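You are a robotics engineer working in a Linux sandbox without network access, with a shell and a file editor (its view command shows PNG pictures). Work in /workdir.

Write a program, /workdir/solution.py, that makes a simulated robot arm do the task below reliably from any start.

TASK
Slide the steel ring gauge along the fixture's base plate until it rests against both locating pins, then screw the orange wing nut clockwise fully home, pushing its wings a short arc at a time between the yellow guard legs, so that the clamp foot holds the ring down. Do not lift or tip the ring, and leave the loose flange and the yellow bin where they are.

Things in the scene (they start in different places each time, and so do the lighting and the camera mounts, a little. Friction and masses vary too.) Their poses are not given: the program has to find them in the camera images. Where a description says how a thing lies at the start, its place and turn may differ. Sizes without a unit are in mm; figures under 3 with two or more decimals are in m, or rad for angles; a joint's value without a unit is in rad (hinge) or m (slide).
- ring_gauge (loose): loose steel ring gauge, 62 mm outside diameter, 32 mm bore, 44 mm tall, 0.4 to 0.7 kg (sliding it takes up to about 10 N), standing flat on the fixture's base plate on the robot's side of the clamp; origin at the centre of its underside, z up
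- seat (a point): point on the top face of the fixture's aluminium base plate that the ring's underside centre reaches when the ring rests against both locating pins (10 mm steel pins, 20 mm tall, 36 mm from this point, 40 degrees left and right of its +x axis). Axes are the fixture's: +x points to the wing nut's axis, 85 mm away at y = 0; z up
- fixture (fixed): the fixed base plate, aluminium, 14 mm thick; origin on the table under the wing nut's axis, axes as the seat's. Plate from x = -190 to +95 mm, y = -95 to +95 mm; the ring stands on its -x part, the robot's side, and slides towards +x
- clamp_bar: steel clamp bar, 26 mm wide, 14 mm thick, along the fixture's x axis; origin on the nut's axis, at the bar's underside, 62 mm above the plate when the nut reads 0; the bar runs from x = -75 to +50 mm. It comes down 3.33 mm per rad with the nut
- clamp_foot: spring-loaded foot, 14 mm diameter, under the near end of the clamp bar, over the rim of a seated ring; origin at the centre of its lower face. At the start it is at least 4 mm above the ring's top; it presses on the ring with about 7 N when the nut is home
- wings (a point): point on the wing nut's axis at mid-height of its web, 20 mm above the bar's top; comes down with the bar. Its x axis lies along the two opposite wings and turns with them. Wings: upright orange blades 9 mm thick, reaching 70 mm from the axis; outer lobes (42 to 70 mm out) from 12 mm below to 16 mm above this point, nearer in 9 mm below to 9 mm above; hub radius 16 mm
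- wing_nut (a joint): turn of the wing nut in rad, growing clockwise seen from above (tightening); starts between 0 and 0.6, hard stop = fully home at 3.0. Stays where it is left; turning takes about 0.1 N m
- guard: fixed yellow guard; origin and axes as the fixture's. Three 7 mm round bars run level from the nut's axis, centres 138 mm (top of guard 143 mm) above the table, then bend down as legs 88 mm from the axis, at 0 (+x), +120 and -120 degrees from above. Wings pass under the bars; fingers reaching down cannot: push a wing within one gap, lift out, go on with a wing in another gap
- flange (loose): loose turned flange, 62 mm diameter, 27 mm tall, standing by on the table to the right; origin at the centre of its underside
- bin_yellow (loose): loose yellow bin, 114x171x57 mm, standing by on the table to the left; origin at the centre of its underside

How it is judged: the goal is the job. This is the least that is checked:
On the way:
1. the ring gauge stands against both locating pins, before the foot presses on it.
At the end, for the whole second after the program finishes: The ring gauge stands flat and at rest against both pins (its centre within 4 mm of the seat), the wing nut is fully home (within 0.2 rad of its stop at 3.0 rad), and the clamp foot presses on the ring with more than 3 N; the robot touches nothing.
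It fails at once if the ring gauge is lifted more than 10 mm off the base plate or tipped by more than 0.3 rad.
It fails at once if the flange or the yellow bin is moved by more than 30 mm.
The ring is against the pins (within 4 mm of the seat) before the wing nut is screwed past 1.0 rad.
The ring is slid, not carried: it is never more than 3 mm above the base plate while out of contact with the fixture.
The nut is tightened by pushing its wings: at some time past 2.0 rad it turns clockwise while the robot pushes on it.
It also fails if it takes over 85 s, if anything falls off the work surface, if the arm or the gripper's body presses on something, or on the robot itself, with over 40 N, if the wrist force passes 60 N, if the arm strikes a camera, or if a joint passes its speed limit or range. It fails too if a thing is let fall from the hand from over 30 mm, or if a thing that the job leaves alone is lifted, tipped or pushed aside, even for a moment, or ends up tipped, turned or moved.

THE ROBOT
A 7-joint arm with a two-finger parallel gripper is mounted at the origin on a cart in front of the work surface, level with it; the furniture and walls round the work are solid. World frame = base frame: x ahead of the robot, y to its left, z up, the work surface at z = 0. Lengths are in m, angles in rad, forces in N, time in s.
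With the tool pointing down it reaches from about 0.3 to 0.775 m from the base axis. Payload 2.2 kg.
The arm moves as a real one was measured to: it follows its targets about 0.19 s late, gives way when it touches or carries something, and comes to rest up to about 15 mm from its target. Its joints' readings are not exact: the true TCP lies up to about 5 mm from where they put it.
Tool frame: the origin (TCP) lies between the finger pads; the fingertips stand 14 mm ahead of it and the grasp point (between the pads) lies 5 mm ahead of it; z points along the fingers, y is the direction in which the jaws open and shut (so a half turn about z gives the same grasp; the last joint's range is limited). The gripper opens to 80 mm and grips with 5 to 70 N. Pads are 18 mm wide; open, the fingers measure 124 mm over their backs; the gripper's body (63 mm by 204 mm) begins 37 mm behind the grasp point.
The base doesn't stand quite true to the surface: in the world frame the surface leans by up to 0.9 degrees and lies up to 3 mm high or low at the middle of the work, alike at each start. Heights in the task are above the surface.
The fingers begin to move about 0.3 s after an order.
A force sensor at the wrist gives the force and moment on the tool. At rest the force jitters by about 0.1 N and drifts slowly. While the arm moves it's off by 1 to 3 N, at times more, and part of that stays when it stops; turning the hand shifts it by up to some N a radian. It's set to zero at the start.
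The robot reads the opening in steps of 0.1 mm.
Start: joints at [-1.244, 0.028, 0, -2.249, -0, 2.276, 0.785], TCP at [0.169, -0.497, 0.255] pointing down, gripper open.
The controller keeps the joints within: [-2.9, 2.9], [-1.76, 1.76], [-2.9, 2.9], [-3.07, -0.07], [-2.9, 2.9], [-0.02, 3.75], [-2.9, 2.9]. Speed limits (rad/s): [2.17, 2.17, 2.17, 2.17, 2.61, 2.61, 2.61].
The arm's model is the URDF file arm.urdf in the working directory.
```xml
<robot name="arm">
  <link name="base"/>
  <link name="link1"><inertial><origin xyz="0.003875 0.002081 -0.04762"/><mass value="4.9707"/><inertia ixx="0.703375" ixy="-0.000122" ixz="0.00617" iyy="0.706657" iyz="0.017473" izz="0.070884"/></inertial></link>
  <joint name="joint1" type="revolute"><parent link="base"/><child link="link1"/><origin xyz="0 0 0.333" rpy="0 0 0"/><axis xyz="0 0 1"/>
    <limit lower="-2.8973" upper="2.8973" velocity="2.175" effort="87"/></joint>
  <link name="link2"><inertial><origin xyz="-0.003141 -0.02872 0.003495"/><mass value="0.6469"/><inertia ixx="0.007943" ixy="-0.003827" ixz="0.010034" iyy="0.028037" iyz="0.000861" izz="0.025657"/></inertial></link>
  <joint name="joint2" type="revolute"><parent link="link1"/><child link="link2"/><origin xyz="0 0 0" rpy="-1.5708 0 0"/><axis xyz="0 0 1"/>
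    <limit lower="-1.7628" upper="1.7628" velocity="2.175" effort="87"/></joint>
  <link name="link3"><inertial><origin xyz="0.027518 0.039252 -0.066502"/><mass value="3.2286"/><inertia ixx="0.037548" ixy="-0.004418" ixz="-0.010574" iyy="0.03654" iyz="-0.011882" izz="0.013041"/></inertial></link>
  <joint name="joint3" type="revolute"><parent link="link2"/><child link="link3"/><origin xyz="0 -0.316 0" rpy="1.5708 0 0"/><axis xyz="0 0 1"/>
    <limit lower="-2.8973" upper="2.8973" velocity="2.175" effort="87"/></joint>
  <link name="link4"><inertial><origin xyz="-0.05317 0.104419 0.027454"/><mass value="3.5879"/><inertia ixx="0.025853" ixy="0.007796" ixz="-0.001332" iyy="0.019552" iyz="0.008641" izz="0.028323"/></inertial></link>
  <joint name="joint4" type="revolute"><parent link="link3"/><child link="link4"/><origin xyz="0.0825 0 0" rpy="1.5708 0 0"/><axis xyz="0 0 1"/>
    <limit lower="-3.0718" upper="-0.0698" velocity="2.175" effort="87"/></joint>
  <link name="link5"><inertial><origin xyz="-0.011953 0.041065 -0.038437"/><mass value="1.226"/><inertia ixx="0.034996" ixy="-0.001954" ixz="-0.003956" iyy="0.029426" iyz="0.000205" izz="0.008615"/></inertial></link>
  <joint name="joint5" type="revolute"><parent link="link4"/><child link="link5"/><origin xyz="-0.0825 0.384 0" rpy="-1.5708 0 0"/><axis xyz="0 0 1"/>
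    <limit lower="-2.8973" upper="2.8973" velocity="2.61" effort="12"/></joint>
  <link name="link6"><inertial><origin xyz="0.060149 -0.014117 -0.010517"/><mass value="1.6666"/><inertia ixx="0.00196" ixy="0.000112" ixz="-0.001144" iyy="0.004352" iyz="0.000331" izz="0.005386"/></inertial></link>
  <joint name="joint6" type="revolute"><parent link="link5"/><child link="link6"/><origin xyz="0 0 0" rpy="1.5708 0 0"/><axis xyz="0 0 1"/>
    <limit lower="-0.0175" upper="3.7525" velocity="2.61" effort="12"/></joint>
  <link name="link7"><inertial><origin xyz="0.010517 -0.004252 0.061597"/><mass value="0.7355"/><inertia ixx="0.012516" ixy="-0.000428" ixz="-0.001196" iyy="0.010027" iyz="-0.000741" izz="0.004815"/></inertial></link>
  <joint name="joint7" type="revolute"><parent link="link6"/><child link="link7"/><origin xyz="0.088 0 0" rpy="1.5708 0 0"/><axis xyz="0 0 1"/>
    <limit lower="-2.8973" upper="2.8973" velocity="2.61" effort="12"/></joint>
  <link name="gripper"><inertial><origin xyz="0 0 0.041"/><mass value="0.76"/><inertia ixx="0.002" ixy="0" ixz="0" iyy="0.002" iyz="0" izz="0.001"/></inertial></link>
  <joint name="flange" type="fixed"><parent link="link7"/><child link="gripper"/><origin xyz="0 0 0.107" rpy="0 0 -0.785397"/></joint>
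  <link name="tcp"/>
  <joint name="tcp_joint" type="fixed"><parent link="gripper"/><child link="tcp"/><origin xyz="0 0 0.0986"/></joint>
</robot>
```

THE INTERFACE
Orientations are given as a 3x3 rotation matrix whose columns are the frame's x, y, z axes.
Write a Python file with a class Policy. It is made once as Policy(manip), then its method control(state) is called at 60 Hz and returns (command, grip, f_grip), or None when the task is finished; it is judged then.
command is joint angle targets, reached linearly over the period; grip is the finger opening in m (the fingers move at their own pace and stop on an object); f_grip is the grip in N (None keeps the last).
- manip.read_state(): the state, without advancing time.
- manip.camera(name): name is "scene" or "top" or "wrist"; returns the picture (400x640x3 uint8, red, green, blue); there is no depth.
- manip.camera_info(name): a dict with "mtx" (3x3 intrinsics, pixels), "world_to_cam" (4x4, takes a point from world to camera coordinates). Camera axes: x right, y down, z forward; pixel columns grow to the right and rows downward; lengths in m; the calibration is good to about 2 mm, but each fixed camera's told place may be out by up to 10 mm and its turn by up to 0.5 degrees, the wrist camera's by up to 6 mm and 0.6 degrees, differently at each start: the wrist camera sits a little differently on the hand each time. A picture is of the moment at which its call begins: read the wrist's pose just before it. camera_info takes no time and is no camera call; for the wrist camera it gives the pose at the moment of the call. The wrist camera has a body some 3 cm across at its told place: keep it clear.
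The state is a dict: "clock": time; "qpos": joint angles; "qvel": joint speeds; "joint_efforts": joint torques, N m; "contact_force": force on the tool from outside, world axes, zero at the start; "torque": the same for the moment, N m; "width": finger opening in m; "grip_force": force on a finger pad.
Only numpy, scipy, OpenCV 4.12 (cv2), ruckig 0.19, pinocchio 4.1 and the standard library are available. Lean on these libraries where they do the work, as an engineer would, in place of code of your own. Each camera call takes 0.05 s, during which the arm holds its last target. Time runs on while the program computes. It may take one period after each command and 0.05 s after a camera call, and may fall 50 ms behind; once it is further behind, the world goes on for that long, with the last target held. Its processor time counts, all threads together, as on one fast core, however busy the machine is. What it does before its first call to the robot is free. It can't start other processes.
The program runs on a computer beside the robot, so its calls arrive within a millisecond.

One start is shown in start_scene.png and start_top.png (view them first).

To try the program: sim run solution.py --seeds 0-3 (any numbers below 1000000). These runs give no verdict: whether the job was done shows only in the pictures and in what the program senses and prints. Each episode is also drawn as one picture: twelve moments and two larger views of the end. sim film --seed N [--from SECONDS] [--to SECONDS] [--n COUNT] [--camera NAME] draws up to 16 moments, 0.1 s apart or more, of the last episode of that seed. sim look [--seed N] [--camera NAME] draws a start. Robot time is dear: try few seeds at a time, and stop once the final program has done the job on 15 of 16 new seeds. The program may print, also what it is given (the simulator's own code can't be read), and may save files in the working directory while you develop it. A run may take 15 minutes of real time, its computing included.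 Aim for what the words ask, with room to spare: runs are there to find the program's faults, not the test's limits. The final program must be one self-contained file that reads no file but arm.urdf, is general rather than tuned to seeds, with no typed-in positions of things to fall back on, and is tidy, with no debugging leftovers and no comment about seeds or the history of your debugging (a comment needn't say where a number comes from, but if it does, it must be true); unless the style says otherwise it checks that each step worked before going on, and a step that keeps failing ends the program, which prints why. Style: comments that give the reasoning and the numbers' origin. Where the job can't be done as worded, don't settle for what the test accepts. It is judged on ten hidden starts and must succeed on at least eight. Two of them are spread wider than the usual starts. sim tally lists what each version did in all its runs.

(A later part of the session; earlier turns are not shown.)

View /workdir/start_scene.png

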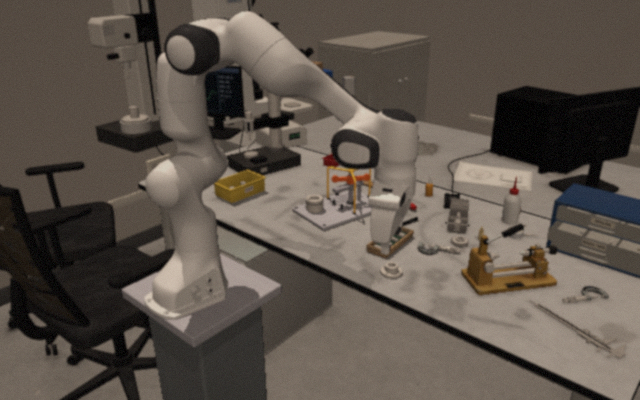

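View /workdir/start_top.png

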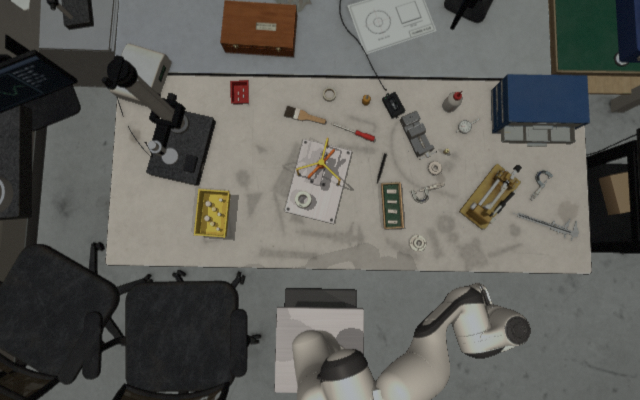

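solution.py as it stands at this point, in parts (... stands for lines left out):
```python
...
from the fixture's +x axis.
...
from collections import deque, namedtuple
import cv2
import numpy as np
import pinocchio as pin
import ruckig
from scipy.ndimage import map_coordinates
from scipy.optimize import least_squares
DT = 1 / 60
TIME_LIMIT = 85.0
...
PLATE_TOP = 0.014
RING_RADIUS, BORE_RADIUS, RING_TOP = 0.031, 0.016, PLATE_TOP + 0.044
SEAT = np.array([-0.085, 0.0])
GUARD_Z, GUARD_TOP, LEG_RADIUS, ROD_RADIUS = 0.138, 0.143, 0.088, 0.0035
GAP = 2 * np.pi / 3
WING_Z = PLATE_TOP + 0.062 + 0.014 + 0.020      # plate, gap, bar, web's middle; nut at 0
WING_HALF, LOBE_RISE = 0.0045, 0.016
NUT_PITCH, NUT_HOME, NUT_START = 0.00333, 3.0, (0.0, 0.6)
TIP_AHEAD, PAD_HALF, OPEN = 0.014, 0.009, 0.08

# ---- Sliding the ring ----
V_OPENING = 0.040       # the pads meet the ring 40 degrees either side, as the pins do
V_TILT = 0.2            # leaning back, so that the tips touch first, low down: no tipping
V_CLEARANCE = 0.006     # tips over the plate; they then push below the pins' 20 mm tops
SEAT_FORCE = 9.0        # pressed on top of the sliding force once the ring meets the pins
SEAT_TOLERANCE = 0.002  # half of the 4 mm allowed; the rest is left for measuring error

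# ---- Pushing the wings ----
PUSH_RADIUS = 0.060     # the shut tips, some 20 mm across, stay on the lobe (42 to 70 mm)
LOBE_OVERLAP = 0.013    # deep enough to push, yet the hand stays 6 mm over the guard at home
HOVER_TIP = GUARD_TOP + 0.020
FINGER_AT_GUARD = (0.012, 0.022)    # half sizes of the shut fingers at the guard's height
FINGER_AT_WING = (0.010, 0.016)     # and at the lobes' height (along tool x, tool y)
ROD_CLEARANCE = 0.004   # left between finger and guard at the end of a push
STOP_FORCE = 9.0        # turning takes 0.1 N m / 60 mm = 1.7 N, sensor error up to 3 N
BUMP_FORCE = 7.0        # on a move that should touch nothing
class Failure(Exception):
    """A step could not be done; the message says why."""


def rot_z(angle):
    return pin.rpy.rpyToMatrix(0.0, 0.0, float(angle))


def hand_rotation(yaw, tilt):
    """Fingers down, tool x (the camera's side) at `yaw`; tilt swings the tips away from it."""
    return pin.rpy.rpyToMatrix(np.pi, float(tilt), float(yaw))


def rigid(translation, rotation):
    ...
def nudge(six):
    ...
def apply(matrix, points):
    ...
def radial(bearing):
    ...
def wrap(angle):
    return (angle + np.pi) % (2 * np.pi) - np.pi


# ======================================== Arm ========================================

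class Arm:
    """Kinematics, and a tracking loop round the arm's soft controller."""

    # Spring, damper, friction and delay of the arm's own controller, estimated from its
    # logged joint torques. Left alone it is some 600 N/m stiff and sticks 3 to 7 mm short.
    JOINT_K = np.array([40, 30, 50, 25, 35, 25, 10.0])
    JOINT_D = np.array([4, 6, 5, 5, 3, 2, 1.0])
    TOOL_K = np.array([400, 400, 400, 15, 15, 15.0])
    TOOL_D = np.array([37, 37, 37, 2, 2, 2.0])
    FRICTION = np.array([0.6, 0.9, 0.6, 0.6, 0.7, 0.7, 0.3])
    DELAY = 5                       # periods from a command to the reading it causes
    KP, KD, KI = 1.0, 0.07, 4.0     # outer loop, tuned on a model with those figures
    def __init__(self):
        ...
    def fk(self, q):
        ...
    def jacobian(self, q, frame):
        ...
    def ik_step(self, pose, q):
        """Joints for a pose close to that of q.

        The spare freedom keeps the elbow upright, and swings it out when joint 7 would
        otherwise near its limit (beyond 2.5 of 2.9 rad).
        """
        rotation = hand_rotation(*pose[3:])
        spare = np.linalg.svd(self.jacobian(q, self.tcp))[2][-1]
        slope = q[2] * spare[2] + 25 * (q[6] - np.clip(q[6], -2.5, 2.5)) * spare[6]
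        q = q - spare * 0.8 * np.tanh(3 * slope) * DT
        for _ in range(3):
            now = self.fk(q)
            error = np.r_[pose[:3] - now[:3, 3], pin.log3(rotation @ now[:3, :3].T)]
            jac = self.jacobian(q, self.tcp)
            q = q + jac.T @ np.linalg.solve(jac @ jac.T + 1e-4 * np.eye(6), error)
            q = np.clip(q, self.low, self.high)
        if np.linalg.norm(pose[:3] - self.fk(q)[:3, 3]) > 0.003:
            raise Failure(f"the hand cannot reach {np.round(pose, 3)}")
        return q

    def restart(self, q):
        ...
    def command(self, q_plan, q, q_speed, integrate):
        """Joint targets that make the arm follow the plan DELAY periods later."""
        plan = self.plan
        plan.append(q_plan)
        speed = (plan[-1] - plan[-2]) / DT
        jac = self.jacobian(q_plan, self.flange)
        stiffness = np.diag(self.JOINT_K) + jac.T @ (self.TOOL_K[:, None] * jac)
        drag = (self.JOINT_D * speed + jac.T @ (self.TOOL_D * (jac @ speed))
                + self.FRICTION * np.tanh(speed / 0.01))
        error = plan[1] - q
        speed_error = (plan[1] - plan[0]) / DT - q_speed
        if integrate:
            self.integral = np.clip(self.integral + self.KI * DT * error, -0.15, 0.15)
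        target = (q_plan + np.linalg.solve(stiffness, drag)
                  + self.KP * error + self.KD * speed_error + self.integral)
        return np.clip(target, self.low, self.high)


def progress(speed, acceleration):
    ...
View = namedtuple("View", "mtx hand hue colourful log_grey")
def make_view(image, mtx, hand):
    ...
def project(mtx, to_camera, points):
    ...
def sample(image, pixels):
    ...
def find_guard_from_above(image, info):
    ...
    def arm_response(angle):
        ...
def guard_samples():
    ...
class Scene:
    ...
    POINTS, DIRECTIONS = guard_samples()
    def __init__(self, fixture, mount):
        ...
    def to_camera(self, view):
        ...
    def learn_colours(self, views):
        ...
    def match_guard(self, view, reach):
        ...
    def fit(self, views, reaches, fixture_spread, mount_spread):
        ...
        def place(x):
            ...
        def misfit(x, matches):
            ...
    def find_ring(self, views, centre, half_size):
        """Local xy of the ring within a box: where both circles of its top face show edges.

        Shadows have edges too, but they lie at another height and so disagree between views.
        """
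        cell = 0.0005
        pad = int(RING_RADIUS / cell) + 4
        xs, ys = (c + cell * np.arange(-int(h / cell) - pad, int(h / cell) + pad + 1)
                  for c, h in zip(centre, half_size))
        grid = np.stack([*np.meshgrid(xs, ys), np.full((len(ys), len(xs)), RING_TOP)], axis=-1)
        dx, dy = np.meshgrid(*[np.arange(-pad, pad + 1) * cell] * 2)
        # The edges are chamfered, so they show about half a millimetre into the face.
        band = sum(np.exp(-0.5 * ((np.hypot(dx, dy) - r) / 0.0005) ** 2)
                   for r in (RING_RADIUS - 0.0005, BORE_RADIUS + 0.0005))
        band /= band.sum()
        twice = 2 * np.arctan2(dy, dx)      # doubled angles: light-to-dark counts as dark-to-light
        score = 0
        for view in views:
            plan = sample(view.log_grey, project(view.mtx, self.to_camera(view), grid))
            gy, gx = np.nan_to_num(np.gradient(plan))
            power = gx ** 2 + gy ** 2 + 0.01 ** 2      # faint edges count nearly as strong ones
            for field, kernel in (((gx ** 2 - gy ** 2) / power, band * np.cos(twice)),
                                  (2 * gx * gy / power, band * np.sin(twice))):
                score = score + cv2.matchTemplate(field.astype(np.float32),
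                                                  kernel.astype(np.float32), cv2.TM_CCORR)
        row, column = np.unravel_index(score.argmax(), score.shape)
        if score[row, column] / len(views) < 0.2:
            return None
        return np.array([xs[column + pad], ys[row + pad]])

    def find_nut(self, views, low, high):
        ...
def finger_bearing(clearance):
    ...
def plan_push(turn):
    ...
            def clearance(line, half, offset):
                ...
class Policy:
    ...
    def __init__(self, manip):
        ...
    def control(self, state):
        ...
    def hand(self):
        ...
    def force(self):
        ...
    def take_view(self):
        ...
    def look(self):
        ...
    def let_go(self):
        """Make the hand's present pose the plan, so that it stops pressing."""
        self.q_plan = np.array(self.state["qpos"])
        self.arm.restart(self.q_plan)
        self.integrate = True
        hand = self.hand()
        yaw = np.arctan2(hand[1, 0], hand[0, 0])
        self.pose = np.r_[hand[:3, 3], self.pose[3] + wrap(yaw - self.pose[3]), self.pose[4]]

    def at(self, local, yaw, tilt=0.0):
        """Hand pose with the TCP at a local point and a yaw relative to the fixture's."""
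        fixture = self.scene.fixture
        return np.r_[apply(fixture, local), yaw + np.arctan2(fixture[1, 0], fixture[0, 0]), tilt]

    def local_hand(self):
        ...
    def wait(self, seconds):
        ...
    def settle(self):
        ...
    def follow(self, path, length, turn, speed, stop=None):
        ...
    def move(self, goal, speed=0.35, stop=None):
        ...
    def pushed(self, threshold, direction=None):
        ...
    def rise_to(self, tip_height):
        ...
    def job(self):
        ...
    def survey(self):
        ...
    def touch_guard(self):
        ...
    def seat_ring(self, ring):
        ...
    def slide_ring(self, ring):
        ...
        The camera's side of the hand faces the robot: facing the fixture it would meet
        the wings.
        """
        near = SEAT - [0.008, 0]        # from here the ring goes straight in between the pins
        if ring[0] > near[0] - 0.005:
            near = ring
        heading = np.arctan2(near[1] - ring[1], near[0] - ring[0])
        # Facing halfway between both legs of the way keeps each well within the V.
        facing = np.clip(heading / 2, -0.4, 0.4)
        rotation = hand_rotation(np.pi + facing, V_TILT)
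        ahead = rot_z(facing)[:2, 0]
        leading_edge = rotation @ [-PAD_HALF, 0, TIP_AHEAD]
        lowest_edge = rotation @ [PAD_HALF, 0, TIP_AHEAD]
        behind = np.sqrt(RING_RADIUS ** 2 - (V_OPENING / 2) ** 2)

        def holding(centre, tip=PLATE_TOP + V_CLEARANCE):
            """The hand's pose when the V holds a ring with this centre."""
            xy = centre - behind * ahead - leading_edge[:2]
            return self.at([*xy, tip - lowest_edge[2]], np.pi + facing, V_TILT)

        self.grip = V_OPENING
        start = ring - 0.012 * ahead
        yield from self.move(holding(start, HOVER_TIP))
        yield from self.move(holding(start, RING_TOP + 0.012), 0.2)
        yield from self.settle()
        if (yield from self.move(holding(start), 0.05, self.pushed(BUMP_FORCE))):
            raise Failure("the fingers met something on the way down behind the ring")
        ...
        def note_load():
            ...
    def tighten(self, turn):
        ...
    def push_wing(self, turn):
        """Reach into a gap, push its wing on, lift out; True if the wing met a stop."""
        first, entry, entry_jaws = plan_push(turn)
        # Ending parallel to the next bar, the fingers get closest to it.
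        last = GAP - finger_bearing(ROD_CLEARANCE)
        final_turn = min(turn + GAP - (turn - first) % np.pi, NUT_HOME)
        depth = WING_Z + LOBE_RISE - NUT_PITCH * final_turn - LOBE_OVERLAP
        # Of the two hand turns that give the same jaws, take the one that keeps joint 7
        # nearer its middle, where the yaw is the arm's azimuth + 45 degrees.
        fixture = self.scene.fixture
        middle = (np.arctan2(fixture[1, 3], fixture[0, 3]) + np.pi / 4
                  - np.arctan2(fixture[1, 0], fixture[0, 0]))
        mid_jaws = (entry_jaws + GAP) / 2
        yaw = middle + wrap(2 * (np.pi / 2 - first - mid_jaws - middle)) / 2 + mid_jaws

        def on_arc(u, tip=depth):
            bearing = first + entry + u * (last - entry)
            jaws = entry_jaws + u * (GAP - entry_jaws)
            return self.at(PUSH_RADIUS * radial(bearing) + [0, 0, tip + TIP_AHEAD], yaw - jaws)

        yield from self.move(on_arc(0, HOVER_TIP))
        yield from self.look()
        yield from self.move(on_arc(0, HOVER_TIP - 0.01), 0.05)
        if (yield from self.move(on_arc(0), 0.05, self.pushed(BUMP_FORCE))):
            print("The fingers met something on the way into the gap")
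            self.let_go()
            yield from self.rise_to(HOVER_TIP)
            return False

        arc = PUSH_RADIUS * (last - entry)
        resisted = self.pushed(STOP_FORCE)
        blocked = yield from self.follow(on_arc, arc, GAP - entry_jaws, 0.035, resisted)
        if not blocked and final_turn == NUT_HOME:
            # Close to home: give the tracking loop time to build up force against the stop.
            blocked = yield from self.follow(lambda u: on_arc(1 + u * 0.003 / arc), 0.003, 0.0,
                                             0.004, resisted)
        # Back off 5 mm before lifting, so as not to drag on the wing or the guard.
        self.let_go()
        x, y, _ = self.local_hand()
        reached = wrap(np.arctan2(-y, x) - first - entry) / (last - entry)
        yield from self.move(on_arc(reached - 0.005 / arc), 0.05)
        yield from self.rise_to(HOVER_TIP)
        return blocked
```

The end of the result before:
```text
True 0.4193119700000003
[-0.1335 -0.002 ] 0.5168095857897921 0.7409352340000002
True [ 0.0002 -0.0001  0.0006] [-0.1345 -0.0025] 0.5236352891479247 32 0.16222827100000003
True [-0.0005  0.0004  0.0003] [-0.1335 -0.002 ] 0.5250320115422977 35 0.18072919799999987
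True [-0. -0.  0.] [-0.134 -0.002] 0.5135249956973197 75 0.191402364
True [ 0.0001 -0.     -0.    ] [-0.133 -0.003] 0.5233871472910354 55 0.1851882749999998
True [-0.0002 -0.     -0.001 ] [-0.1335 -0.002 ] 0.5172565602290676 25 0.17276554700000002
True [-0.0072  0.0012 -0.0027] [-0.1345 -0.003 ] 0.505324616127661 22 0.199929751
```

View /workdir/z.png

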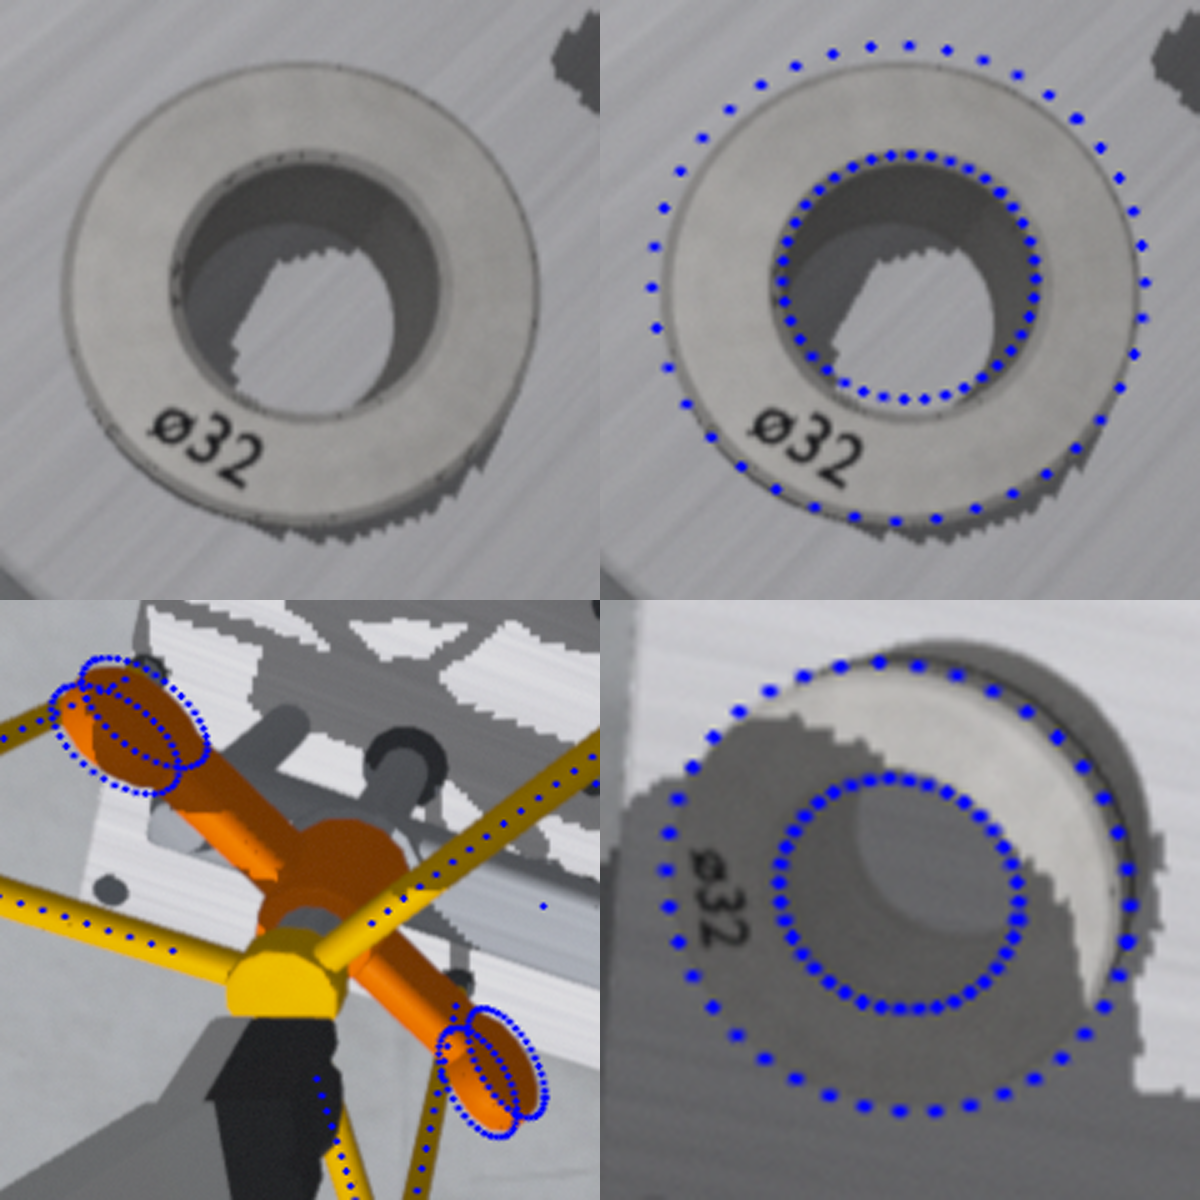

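```bash
cd /workdir; python3 - <<'E'
s=open('solution.py').read()
s=s.replace('''        # The edges are chamfered, so they show about half a millimetre into the face.
        band = sum(np.exp(-0.5 * ((np.hypot(dx, dy) - r) / 0.0005) ** 2)
                   for r in (RING_RADIUS - 0.0005, BORE_RADIUS + 0.0005))''','''        # In the pictures the edges are chamfered, and show about a millimetre into the face.
        band = sum(np.exp(-0.5 * ((np.hypot(dx, dy) - r) / 0.0006) ** 2)
                   for r in (RING_RADIUS - 0.001, BORE_RADIUS + 0.001))''')
open('solution.py','w').write(s)
E
cat > dev/t_srv.py <<'E'
import sys; sys.path.insert(0,'.')
from solution import *
import solution
np.set_printoptions(precision=2,suppress=True,linewidth=200)
class Plant:
    def __init__(s,ideal=False):
        s.a=Arm(); s.q=np.array([-1.244,0.028,0,-2.249,0,2.276,0.785]); s.v=np.zeros(7); s.c=[s.q.copy()]*6; s.t=0; s.f=np.zeros(7)
    def read_state(s): return dict(qpos=s.q.copy(),qvel=s.v+np.random.randn(7)*1e-3,clock=s.t,contact_force=np.zeros(3))
    def step(s,c):
        a=s.a; s.c.append(c); n=4; h=DT/n; F=np.array([.65,1.05,.8,.75,.85,.9,.33]); bias=np.array([0,.4,0,.4,0,0,0])
        M=pin.crba(a.model,a.data,s.q); M=np.triu(M)+np.triu(M,1).T+.1*np.eye(7); J=a.jacobian(s.q,a.flange)
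        K=np.diag(a.JOINT_K)+J.T@(a.TOOL_K[:,None]*J); D=np.diag(a.JOINT_D)+J.T@(a.TOOL_D[:,None]*J); Mi=np.linalg.inv(M+h*D)
        for i in range(n):
            u=(i+1)/n; tg=s.c[-6]*(1-u)+s.c[-5]*u
            v=s.v+h*Mi@(K@(tg-s.q)-D@s.v+bias+s.f)
            for it in range(3):
                for j in range(7):
                    f=min(F[j],max(-F[j],s.f[j]-v[j]/(h*Mi[j,j]))); v+=h*Mi[:,j]*(f-s.f[j]); s.f[j]=f
            s.v=v; s.q=s.q+h*v
        s.t+=DT
def run(x,y,psi,ring,verbose=False):
    P=Plant(); pol=Policy(P); pol.scene=Scene(rigid([x,y,0],rot_z(psi)),np.eye(4))
    def look(): yield from pol.settle()
    pol.look=look; marks=[]
    def job():
        for yaw in (-1.2,.3,1.8):
            yield from pol.move(pol.at([-.045,0,.24],yaw)); yield from pol.settle(); marks.append(P.t)
        yield from pol.slide_ring(np.array(ring)); marks.append(P.t)
        yield from pol.move(pol.at([-0.085, 0, HOVER_TIP + TIP_AHEAD + 0.015], 2.6))
        for t in (.3,.95,2.0): yield from pol.push_wing(t); marks.append(P.t)
    pol.steps=job(); E=[];Q=[];V=[]
    while True:
        c=pol.control(P.read_state())
        if c is None: break
        A=pol.arm.fk(P.q);B=pol.arm.fk(pol.arm.plan[1]); e=(A-B)[:3,3]*1e3
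        if B[2,3]<.15: E.append(np.r_[e,1e3*pin.log3(A[:3,:3]@B[:3,:3].T)])
        Q.append(P.q);V.append(P.v); P.step(c[0])
    E=np.array(E);Q=np.array(Q)
    print((x,y,psi),'rms',np.sqrt((E**2).mean(0)),'max',abs(E).max(0),'v',(abs(np.array(V))/P.a.model.velocityLimit).max().round(2),np.array(marks))
    if verbose: print('   ',Q.min(0),Q.max(0))
if __name__=='__main__':
    for g in [(0,0,2),(1,.07,4),(1,.12,4),(1.5,.15,6),(2,.25,8),(2,.15,8),(3,.35,12)]:
        Arm.KP,Arm.KD,Arm.KI=g; print(g); run(.66,.05,-.28,(-.14,.03))
    Arm.KP,Arm.KD,Arm.KI=1.5,.15,6
    for a in [(.73,-.15,.5,(-.14,-.045)),(.55,-.15,.5,(-.15,-.045)),(.73,.18,-.5,(-.14,.045)),(.55,.15,-.5,(-.15,.045))]: run(*a,True)
E
python3 dev/t_srv.py
```

```text
(0, 0, 2)
(0.66, 0.05, -0.28) rms [1.58 0.87 2.83 2.35 3.42 4.68] max [ 8.45  3.16 16.7  12.19 14.98 20.36] v 0.78 [ 3.78  6.25  8.72 20.77 28.32 36.05 46.95]
(1, 0.07, 4)
(0.66, 0.05, -0.28) rms [0.79 0.67 1.65 1.14 1.81 2.62] max [ 4.14  3.15  8.46  6.24  8.08 14.32] v 0.74 [ 3.78  6.25  8.72 20.   27.53 35.35 46.23]
(1, 0.12, 4)
(0.66, 0.05, -0.28) rms [0.74 0.54 1.46 1.32 1.72 2.58] max [ 3.78  2.53  7.31  6.56  6.77 12.14] v 0.74 [ 3.78  6.17  8.35 20.22 27.27 34.68 45.58]
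(1.5, 0.15, 6)
(0.66, 0.05, -0.28) rms [0.69 0.61 1.28 1.79 2.21 3.78] max [ 2.97  2.72  6.74 12.6  12.33 17.08] v 0.75 [ 3.78  5.57  7.55 18.63 25.67 33.03 43.9 ]
(2, 0.25, 8)
Giving up at 60.6 s: the hand cannot reach [ 0.71 -0.17  0.6  -0.42  0.  ]
(0.66, 0.05, -0.28) rms [133.98 204.62 289.58 676.13 502.44 915.47] max [ 540.94  610.    608.38 1730.9  1775.46 2636.63] v 14.57 [ 3.78  6.25  8.72 20.67 37.33 51.97]
(2, 0.15, 8)
Giving up at 19.6 s: the hand cannot reach [ 0.58 -0.1   0.23  3.01  0.2 ]
(0.66, 0.05, -0.28) rms [104.25 156.66 204.76 558.12 334.23 972.92] max [ 270.76  398.7   573.82 1293.57 1000.22 2258.46] v 13.4 [3.78 6.25 8.72]
(3, 0.35, 12)
Giving up at 19.6 s: the hand cannot reach [ 0.7  -0.02  0.46  2.17  0.2 ]
(0.66, 0.05, -0.28) rms [ 116.13  220.74  323.5   702.78  443.39 1305.83] max [ 280.99  537.32  743.84 1867.43 1212.84 2954.14] v 14.12 [3.78 6.25 8.72]
Giving up at 28.2 s: the hand cannot reach [0.74 0.   0.53 1.75 0.  ]
(0.73, -0.15, 0.5) rms [ 90.1   89.63 167.15 505.87 472.88 335.51] max [ 221.68  316.86  444.28 1257.21 1169.86 1234.73] v 13.62 [ 3.23  5.7   8.17 21.2 ]
    [-1.63 -0.01 -1.17 -2.36 -2.    1.06 -3.04] [ 0.71  1.77  1.79 -1.45  1.19  2.96  1.29]
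(0.55, -0.15, 0.5) rms [ 89.58  99.02 134.14 479.34 471.81 580.  ] max [ 278.75  409.38  358.32 1256.54 1188.81 1617.99] v 13.66 [ 2.57  4.23  5.92 18.97 29.58 41.47 55.23]
    [-2.54 -0.3  -1.49 -2.84 -2.16  0.91 -3.24] [ 1.18  2.04  2.01 -1.64  1.25  3.12  1.86]
Giving up at 29.7 s: the hand cannot reach [ 0.72  0.15  0.47 -0.58  0.  ]
(0.73, 0.18, -0.5) rms [ 83.03 188.99 374.19 806.1  430.62 592.86] max [ 281.58  429.33  512.75 1500.72 1112.54 1741.87] v 13.35 [ 4.23  6.7   9.17 22.52]
    [-1.24 -0.44 -1.16 -2.56 -1.35  0.83 -2.23] [ 1.41  0.72  1.26 -0.99  1.34  2.9   2.75]
Giving up at 52.5 s: the hand cannot reach [0.49 0.32 0.33 0.69 0.  ]
(0.55, 0.15, -0.5) rms [ 85.93 143.85 169.09 552.78 369.9  862.87] max [ 220.87  469.15  372.46 1249.78 1074.1  2121.05] v 13.31 [ 3.88  6.35  8.82 21.23 33.52 45.05]
    [-1.24 -0.42 -1.24 -2.73 -1.42  1.29 -2.78] [ 1.41  0.39  1.46 -1.71  1.27  3.11  2.84]
```

```bash
cd /workdir; python3 - <<'E'
s=open('solution.py').read()
s=s.replace('''        drag = (self.JOINT_D * speed + jac.T @ (self.TOOL_D * (jac @ speed))
                + self.FRICTION * np.tanh(speed / 0.01))''','''        acceleration = np.clip((speed - (plan[-2] - plan[-3]) / DT) / DT, -5, 5)
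        inertia = pin.crba(self.model, self.data, q_plan)
        drag = (inertia @ acceleration + self.JOINT_D * speed
                + jac.T @ (self.TOOL_D * (jac @ speed)) + self.FRICTION * np.tanh(speed / 0.01))''')
open('solution.py','w').write(s)
s=open('dev/t_srv.py').read()
s=s.replace("[(0,0,2),(1,.07,4),(1,.12,4),(1.5,.15,6),(2,.25,8),(2,.15,8),(3,.35,12)]","[(.5,.04,3),(.7,.07,4),(1,.04,4),(1,.07,4),(1,.1,4),(1,.1,6),(1.3,.1,4)]").replace("=1.5,.15,6","=1,.08,4")
open('dev/t_srv.py','w').write(s)
E
python3 -c "
import pinocchio as pin,numpy as np
m=pin.buildModelFromUrdf('arm.urdf');M=pin.crba(m,m.createData(),np.ones(7));print(abs(M-M.T).max())"; python3 dev/t_srv.py
```

```text
0.0
(0.5, 0.04, 3)
(0.66, 0.05, -0.28) rms [0.59 0.33 0.54 1.06 1.67 3.19] max [ 3.02  1.73  1.92  4.59  7.62 15.02] v 0.74 [ 3.78  6.25  8.72 20.17 27.75 35.73 46.62]
(0.7, 0.07, 4)
(0.66, 0.05, -0.28) rms [0.52 0.31 0.47 0.92 1.48 2.77] max [ 2.47  1.62  1.67  4.13  8.11 14.02] v 0.73 [ 3.78  6.25  8.72 20.2  27.75 35.67 46.55]
(1, 0.04, 4)
(0.66, 0.05, -0.28) rms [0.5  0.48 0.48 0.83 1.5  2.81] max [ 2.17  2.58  1.95  4.06  9.25 14.16] v 0.72 [ 3.78  6.25  8.72 19.92 27.4  35.33 46.22]
(1, 0.07, 4)
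(0.66, 0.05, -0.28) rms [0.48 0.36 0.43 0.86 1.39 2.56] max [ 2.15  2.04  1.56  3.88  8.15 13.7 ] v 0.73 [ 3.78  6.25  8.72 20.22 27.77 35.73 46.62]
(1, 0.1, 4)
(0.66, 0.05, -0.28) rms [0.47 0.31 0.39 0.76 1.35 2.48] max [ 2.13  1.91  1.38  3.31  7.43 12.63] v 0.73 [ 3.78  6.25  8.72 19.73 27.05 34.75 45.63]
(1, 0.1, 6)
(0.66, 0.05, -0.28) rms [0.46 0.34 0.39 0.69 1.37 2.5 ] max [ 2.17  2.13  1.54  3.47  9.36 12.79] v 0.73 [ 3.78  6.25  8.72 19.75 27.25 34.98 45.87]
(1.3, 0.1, 4)
(0.66, 0.05, -0.28) rms [0.44 0.35 0.37 0.76 1.38 2.37] max [ 1.87  2.21  1.35  2.78  7.38 12.05] v 0.73 [ 3.78  6.23  8.68 19.7  26.8  34.3  45.18]
(0.73, -0.15, 0.5) rms [0.45 0.42 0.52 1.58 1.77 3.34] max [ 2.31  4.07  4.29 14.11 14.51 15.01] v 2.49 [ 3.5   5.97  8.43 20.02 28.25 36.28 45.32]
    [-1.6  -0.01 -0.14 -2.3  -1.54  1.56 -2.91] [-0.03  1.74  1.72 -0.62  0.13  2.36  1.78]
(0.55, -0.15, 0.5) rms [0.72 1.12 0.52 1.93 2.62 4.94] max [ 9.19 17.35  4.85 20.57 28.12 24.16] v 5.83 [ 3.08  4.93  6.73 18.53 26.83 34.87 43.9 ]
    [-2.45 -0.1  -0.17 -2.42 -1.78  1.37 -2.95] [-0.03  1.94  1.9  -1.91  0.15  2.61  1.72]
Giving up at 42.5 s: the hand cannot reach [0.78 0.21 0.12 2.08 0.  ]
(0.73, 0.18, -0.5) rms [0.41 0.44 0.42 0.98 1.33 2.57] max [ 1.86  2.08  2.17  3.07  5.73 14.39] v 0.74 [ 4.23  6.02  8.48 19.68 27.4  35.33]
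    [-1.24 -0.23 -0.57 -2.56 -0.33  1.79 -2.07] [ 0.7   1.35  0.33 -0.44  0.39  2.53  2.75]
(0.55, 0.15, -0.5) rms [0.46 0.4  0.47 1.11 1.45 2.7 ] max [ 1.87  1.79  1.7   4.9   5.48 13.56] v 0.79 [ 3.88  6.27  7.9  19.45 26.48 33.73 44.62]
    [-1.24 -0.42 -0.33 -2.73 -0.62  2.28 -2.03] [ 0.66  0.54  0.47 -1.91  0.19  2.83  2.83]
```

```bash
cd /workdir; for s in $(seq 6 35); do f=$(sim look --seed $s --camera top | awk '{print $2}'); mv $f dev/top_$s.png; done; for s in 0 1 2 3 4 5; do cp pics/look_$((s+1)).png dev/top_$s.png; done
cat > dev/t_top.py <<'E'
import sys,pickle; sys.path.insert(0,'.')
from solution import *
info=pickle.load(open('dev/p0.pkl','rb'))['top'][0]; I=[]
for s in range(36):
    im=cv2.imread(f'dev/top_{s}.png'); F=find_guard_from_above(im[...,::-1],info)
    psi=np.arctan2(F[1,0],F[0,0]); print(s,F[:2,3].round(3),'psi %.2f rel %.2f r %.3f'%(psi,psi-np.arctan2(F[1,3],F[0,3]),np.hypot(*F[:2,3])))
    c=cv2.resize(im[115:265,235:385],None,fx=2,fy=2,interpolation=cv2.INTER_CUBIC)
    for p in project(info['mtx'],info['world_to_cam']@F,[.088*radial(k*GAP)+[0,0,.138] for k in range(3)]): cv2.circle(c,tuple(((p-[235,115])*2).astype(int)),2,(255,0,0),-1)
    I.append(c)
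cv2.imwrite('m.png',np.vstack([np.hstack(I[i:i+6]) for i in range(0,36,6)]))
a=Arm()
for x in (.42,.55):
  q=np.array([0,.4,0,-2.1,0,2.6,-2.35]); pose=np.array([x,0,.035,np.pi,.2]); R=hand_rotation(np.pi,.2)
  for i in range(60):
    for k in range(5):
        n=a.fk(q); e=np.r_[pose[:3]-n[:3,3],pin.log3(R@n[:3,:3].T)]; J=a.jacobian(q,a.tcp); q=q+np.linalg.pinv(J)@e
    if i%8==0: print(q.round(2))
    s=np.linalg.svd(J)[2][-1]; q=q+.04*s*np.sign(s[2])
E
python3 dev/t_top.py
```

View /workdir/m.png

```text
0 [0.67  0.055] psi -0.27 rel -0.35 r 0.672
1 [0.712 0.097] psi 0.27 rel 0.14 r 0.719
2 [0.595 0.049] psi -0.21 rel -0.29 r 0.597
3 [0.577 0.124] psi 0.03 rel -0.18 r 0.590
4 [0.679 0.196] psi -0.21 rel -0.49 r 0.707
5 [0.658 0.064] psi -0.09 rel -0.18 r 0.661
6 [ 0.676 -0.035] psi -0.09 rel -0.04 r 0.677
7 [0.583 0.07 ] psi -0.15 rel -0.27 r 0.587
8 [0.592 0.175] psi 0.21 rel -0.07 r 0.617
9 [0.67  0.127] psi 0.15 rel -0.03 r 0.682
10 [0.592 0.136] psi -0.21 rel -0.43 r 0.607
11 [0.595 0.034] psi -0.33 rel -0.38 r 0.596
12 [0.67  0.244] psi -0.21 rel -0.56 r 0.713
13 [0.604 0.187] psi -0.15 rel -0.45 r 0.632
14 [0.625 0.151] psi 0.21 rel -0.02 r 0.643
15 [0.604 0.214] psi -0.27 rel -0.61 r 0.641
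16 [ 0.622 -0.029] psi -0.09 rel -0.04 r 0.623
17 [0.652 0.127] psi -0.09 rel -0.28 r 0.664
18 [0.541 0.124] psi -0.27 rel -0.49 r 0.555
19 [0.616 0.205] psi -0.27 rel -0.59 r 0.649
20 [0.652 0.097] psi 0.03 rel -0.11 r 0.659
21 [0.616 0.136] psi -0.27 rel -0.48 r 0.631
22 [ 0.583 -0.047] psi 0.09 rel 0.17 r 0.585
23 [0.718 0.19 ] psi -0.27 rel -0.53 r 0.743
24 [0.673 0.037] psi -0.03 rel -0.08 r 0.674
25 [0.64  0.016] psi -0.09 rel -0.11 r 0.640
26 [0.565 0.142] psi 0.15 rel -0.09 r 0.583
27 [0.721 0.085] psi -0.15 rel -0.26 r 0.726
28 [0.568 0.109] psi -0.27 rel -0.46 r 0.578
29 [0.703 0.028] psi -0.15 rel -0.19 r 0.704
30 [ 0.658 -0.041] psi 0.03 rel 0.10 r 0.659
31 [0.688 0.043] psi -0.03 rel -0.09 r 0.689
32 [ 0.712 -0.023] psi -0.09 rel -0.05 r 0.712
33 [0.508 0.175] psi -0.15 rel -0.48 r 0.537
34 [0.655 0.082] psi 0.15 rel 0.03 r 0.660
35 [0.697 0.028] psi -0.09 rel -0.13 r 0.698
[ 0.    0.37 -0.   -2.72 -0.    3.29 -2.36]
[-0.02  0.37  0.07 -2.72  0.24  3.29 -2.55]
[-0.03  0.38  0.13 -2.7   0.48  3.29 -2.75]
[-0.03  0.38  0.18 -2.67  0.72  3.28 -2.95]
[-0.01  0.39  0.19 -2.64  0.9   3.27 -3.11]
[-0.01  0.39  0.19 -2.64  0.9   3.27 -3.11]
[-0.01  0.39  0.19 -2.64  0.9   3.27 -3.11]
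[-0.01  0.39  0.19 -2.64  0.9   3.27 -3.11]
[-0.    0.54  0.   -2.31 -0.    3.05 -2.36]
[-0.1   0.54  0.07 -2.3  -0.24  3.04 -2.17]
[-0.21  0.55  0.14 -2.29 -0.46  3.02 -2.  ]
[-0.34  0.57  0.24 -2.27 -0.68  2.98 -1.84]
[-0.48  0.6   0.37 -2.24 -0.88  2.93 -1.69]
[-0.64  0.65  0.52 -2.21 -1.07  2.85 -1.58]
[-0.8   0.72  0.68 -2.19 -1.23  2.75 -1.49]
[-0.95  0.83  0.84 -2.18 -1.37  2.62 -1.44]
```

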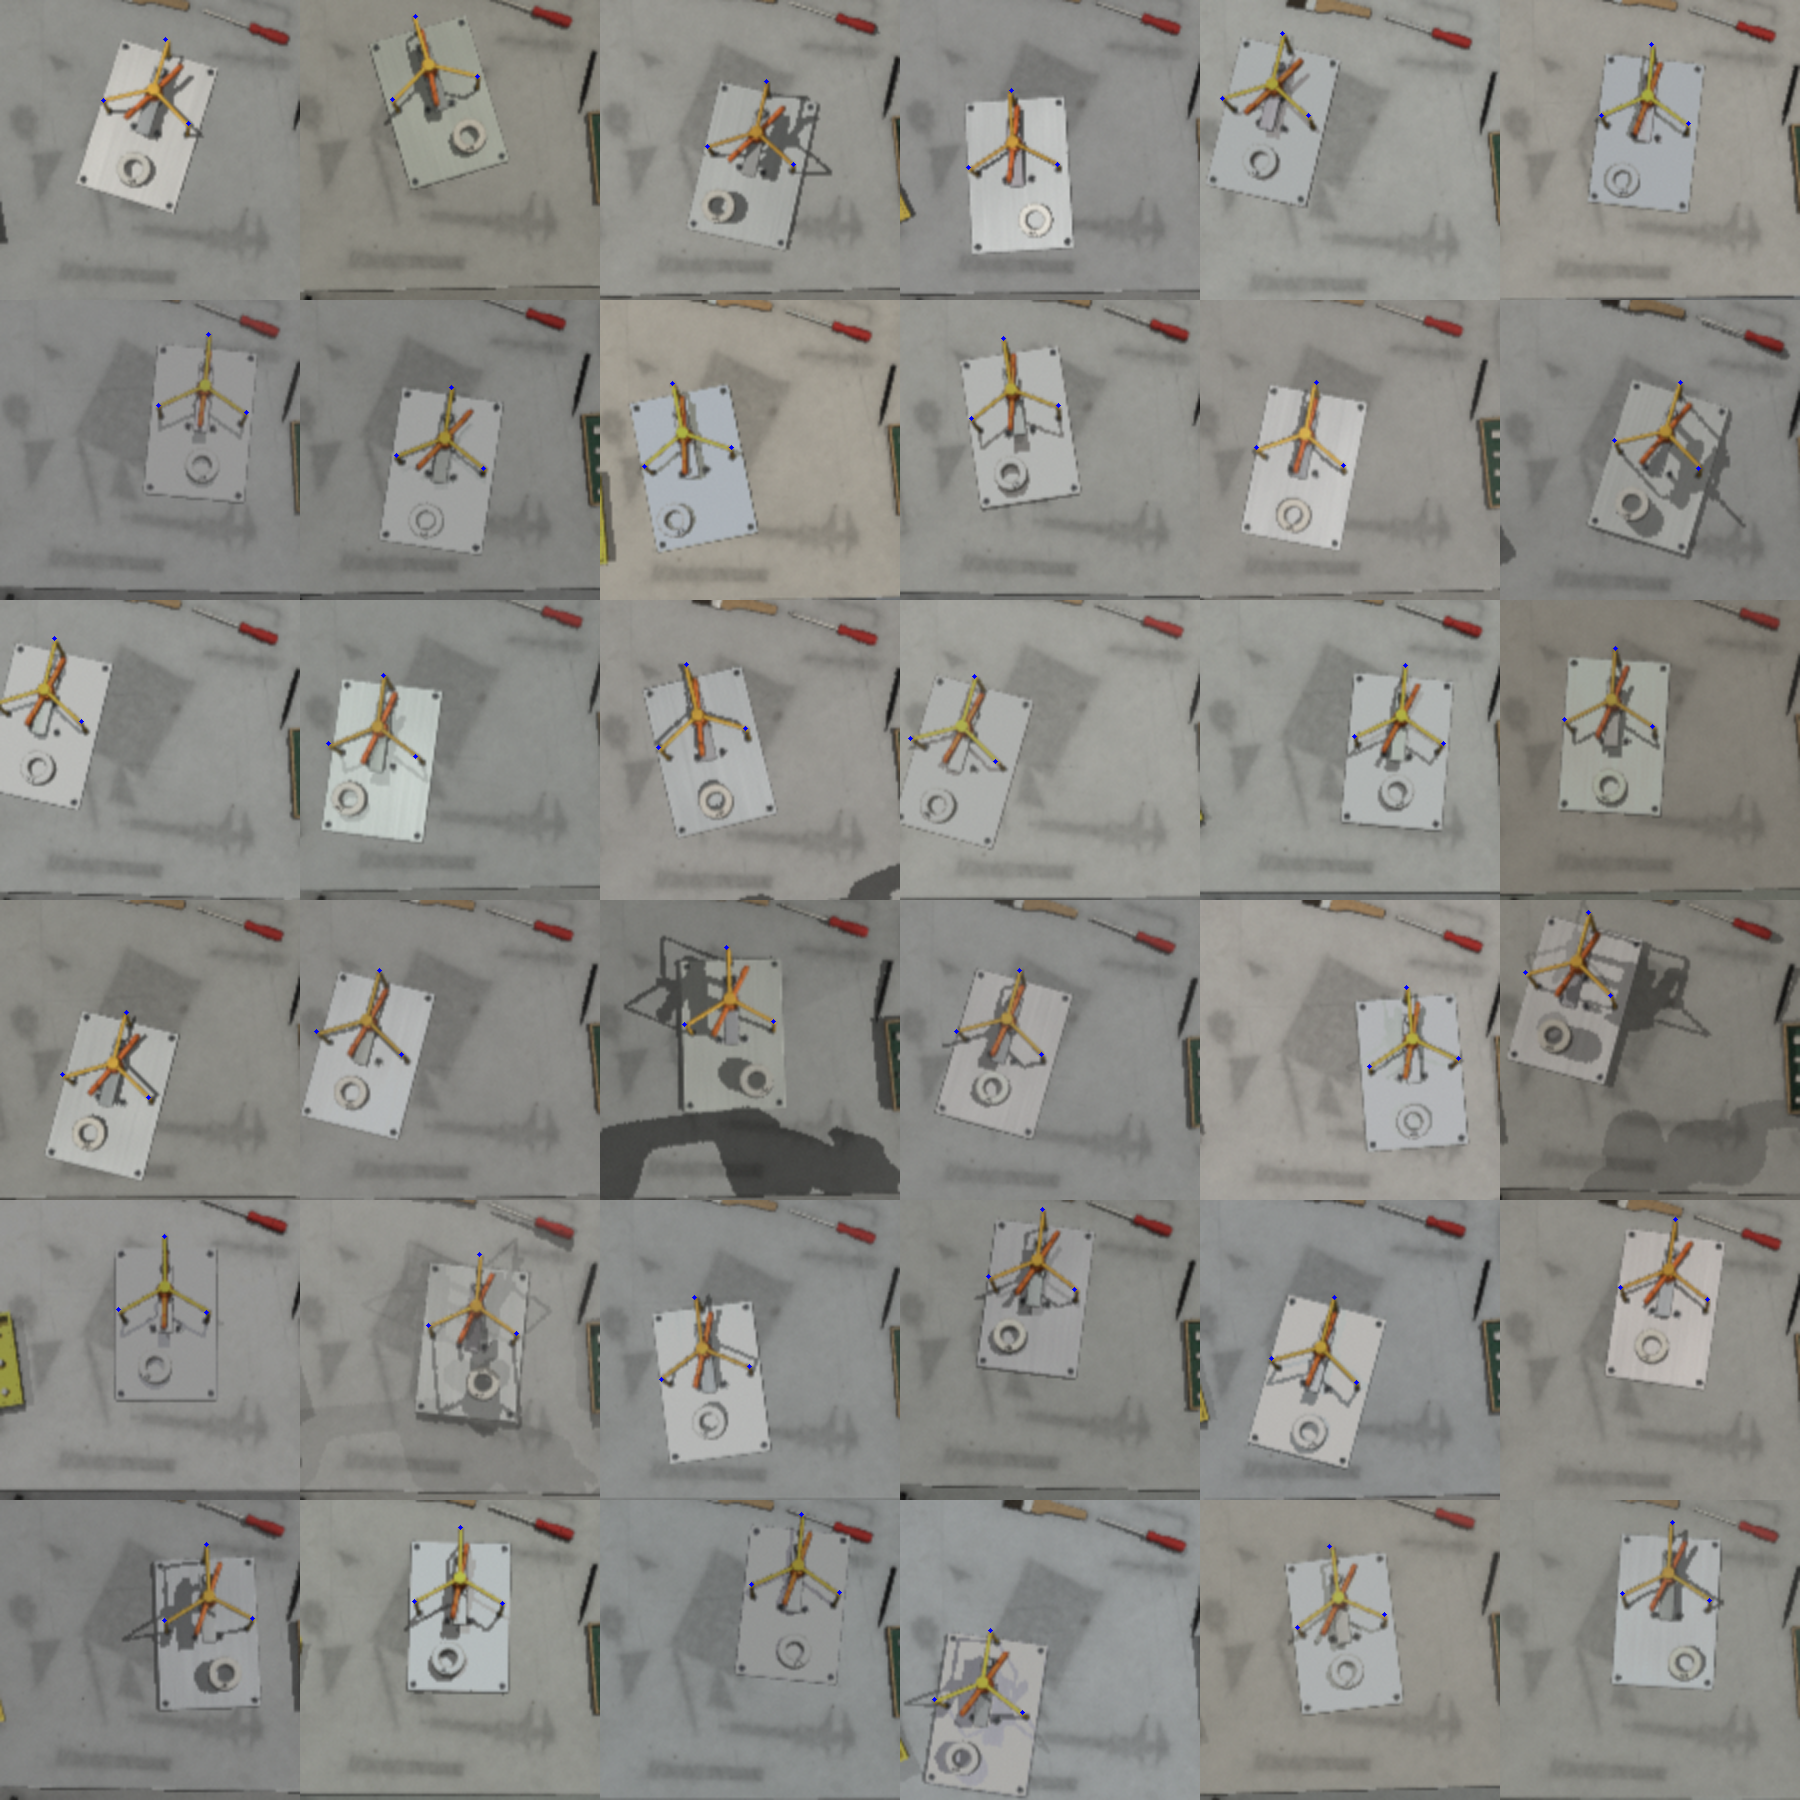

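```bash
cd /workdir; python3 - <<'E'
s=open('solution.py').read()
def rep(a,b):
    global s
    assert s.count(a)==1,a
    s=s.replace(a,b)
def between(a,b,new):
    global s
    i=s.index(a); j=s.index(b,i); s=s[:i]+new+s[j:]
between("def hand_rotation","def rigid",'''def azimuth(point):
    return np.arctan2(point[1], point[0])


def hand_rotation(pose):
    """Fingers down, tool x (the camera's side) at the yaw, the hand leaning to the base.

    Leaning only in the arm's own plane keeps joints 3 and 5 at zero, which matters low
    down, where joints 5 and 7 are nearly parallel. Joint 7 is then pi/4 + azimuth - yaw.
    """
    out, (yaw, tilt) = azimuth(pose), pose[3:]
    return pin.rpy.rpyToMatrix(0.0, -tilt, out) @ pin.rpy.rpyToMatrix(np.pi, 0.0, yaw - out)


''')
between('        """Joints for a pose close','        if np.linalg.norm(pose[:3] - self.fk','''        """Joints for a pose close to that of q; joints 3 and 5 ease back to zero."""
        rotation, used = hand_rotation(pose), [0, 1, 3, 5, 6]
        q = q * [1, 1, 0.9, 1, 0.9, 1, 1]
        for _ in range(3):
            now = self.fk(q)
            error = np.r_[pose[:3] - now[:3, 3], 0.3 * pin.log3(rotation @ now[:3, :3].T)]
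            jac = self.jacobian(q, self.tcp)[:, used] * np.repeat([1, 0.3], 3)[:, None]
            q[used] += np.linalg.solve(jac.T @ jac + 1e-4 * np.eye(5), jac.T @ error)
            q = np.clip(q, self.low, self.high)
''')
rep("np.linalg.norm(pose[:3] - self.fk(q)[:3, 3]) > 0.003","np.linalg.norm(pose[:3] - self.fk(q)[:3, 3]) > 0.005")
rep("KP, KD, KI = 1.0, 0.07, 4.0 ","KP, KD, KI = 1.0, 0.08, 4.0 ")
rep("V_TILT = 0.2            #","V_TILT = 0.15           #")
between("        # Facing halfway","        self.grip = V_OPENING",'''        # Facing halfway between both legs of the way keeps each well within the V;
        # joint 7 must stay above -2.8 rad, though.
        fixture = self.scene.fixture
        tcp_ends = [apply(fixture, [*(xy - [0.04, 0]), 0]) for xy in (ring, SEAT)]
        most = 2.8 - 3 * np.pi / 4 + min(map(azimuth, tcp_ends)) - azimuth(fixture[:, 0])
        facing = min(np.clip(heading / 2, -0.4, 0.4), most)
        ahead = rot_z(facing)[:2, 0]
        # Within 0.35 m of the base the elbow has too little travel left for the full lean.
        tilt = V_TILT * np.clip((np.linalg.norm(tcp_ends[0][:2]) - 0.3) / 0.05, 0, 1)
        behind = np.sqrt(RING_RADIUS ** 2 - (V_OPENING / 2) ** 2)
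        corners = [(x, y, TIP_AHEAD) for x in (-PAD_HALF, PAD_HALF)
                   for y in np.array([-1, 1]) * (V_OPENING / 2 + PAD_HALF)]

        def holding(centre, tip=PLATE_TOP + V_CLEARANCE):
            """The hand's pose when the V holds a ring with this centre."""
            pose = self.at([*(centre - behind * ahead), tip], np.pi + facing, tilt)
            rotation = hand_rotation(pose)
            pose[:2] -= (rotation @ [-PAD_HALF, 0, TIP_AHEAD])[:2]      # the tips' leading edge
            pose[2] -= (corners @ rotation[2]).min()                    # their lowest corner
            return pose

''')
rep("yaw = np.arctan2(hand[1, 0], hand[0, 0])","yaw = azimuth(hand[:, 0])")
rep("yaw + np.arctan2(fixture[1, 0], fixture[0, 0]), tilt]","yaw + azimuth(fixture[:, 0]), tilt]")
rep('''(np.arctan2(fixture[1, 3], fixture[0, 3]) + np.pi / 4
                  - np.arctan2(fixture[1, 0], fixture[0, 0]))''',"azimuth(fixture[:, 3]) + np.pi / 4 - azimuth(fixture[:, 0])")
rep('''        self.q_plan = np.array(self.state["qpos"])
        self.arm.restart(self.q_plan)''','''        self.q_plan = np.array(self.state["qpos"])
        self.arm.restart(self.q_plan)''')
open('solution.py','w').write(s)
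s=open('dev/t_srv.py').read()
i=s.index("    for g in"); j=s.index("    for a in")
s=s[:i]+s[j:].replace("[(.73,-.15,.5,(-.14,-.045)),(.55,-.15,.5,(-.15,-.045)),(.73,.18,-.5,(-.14,.045)),(.55,.15,-.5,(-.15,.045))]","[(.73,-.05,.4,(-.14,-.045)),(.5,-.05,.4,(-.15,-.045)),(.72,.2,-.45,(-.14,.045)),(.5,.25,-.45,(-.15,.045)),(.49,0,0,(-.15,0))]")
open('dev/t_srv.py','w').write(s)
E
python3 dev/t_srv.py
```

```text
(0.73, -0.05, 0.4) rms [0.4  0.35 0.4  0.23 1.08 3.11] max [ 1.8   1.3   2.66  1.25  5.77 16.63] v 0.79 [ 2.83  4.47  6.1  17.28 24.37 31.65 39.85]
    [-1.24 -0.06 -0.   -2.37 -0.    1.89 -2.79] [ 0.01  1.1   0.   -0.85  0.    2.88  2.02]
(0.5, -0.05, 0.4) rms [0.47 0.35 0.49 0.26 1.22 3.05] max [ 2.04  1.54  2.43  1.56  5.06 17.13] v 0.8 [ 2.38  4.02  5.65 17.08 24.13 31.4  39.6 ]
    [-1.24 -0.31 -0.   -2.93 -0.    2.28 -2.77] [ 0.02  0.37  0.   -2.17  0.    3.31  2.01]
(0.72, 0.2, -0.45) rms [0.42 0.45 0.39 0.75 1.61 3.1 ] max [ 1.68  2.51  1.62  2.99  5.97 16.44] v 0.77 [ 3.42  5.05  6.68 17.83 24.82 32.08 42.13]
    [-1.24 -0.25 -0.   -2.58 -0.    1.78 -2.1 ] [ 0.52  1.32  0.   -0.48  0.    2.73  2.75]
(0.5, 0.25, -0.45) rms [0.48 0.5  0.45 0.84 1.44 3.03] max [ 2.16  2.81  1.59  3.22  5.62 16.29] v 0.81 [ 3.25  4.88  6.52 17.95 24.93 32.2  42.25]
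    [-1.24 -0.56 -0.   -2.85 -0.    2.28 -1.9 ] [ 0.83  0.5   0.   -1.96  0.    3.05  2.86]
Giving up at 7.6 s: the hand cannot reach [ 0.29 -0.    0.15  3.14  0.  ]
/workdir/dev/t_srv.py:39: RuntimeWarning: Mean of empty slice.
  print((x,y,psi),'rms',np.sqrt((E**2).mean(0)),'max',abs(E).max(0),'v',(abs(np.array(V))/P.a.model.velocityLimit).max().round(2),np.array(marks))
numpy/_core/_methods.py:144: RuntimeWarning: invalid value encountered in scalar divide
  ret = ret.dtype.type(ret / rcount)
Traceback (most recent call last):
  File "/workdir/dev/t_srv.py", line 42, in <module>
    for a in [(.73,-.05,.4,(-.14,-.045)),(.5,-.05,.4,(-.15,-.045)),(.72,.2,-.45,(-.14,.045)),(.5,.25,-.45,(-.15,.045)),(.49,0,0,(-.15,0))]: run(*a,True)
                                                                                                                                            ~~~^^^^^^^^^
  File "/workdir/dev/t_srv.py", line 39, in run
    print((x,y,psi),'rms',np.sqrt((E**2).mean(0)),'max',abs(E).max(0),'v',(abs(np.array(V))/P.a.model.velocityLimit).max().round(2),np.array(marks))
                                                        ~~~~~~~~~~^^^
ValueError: zero-size array to reduction operation maximum which has no identity
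```

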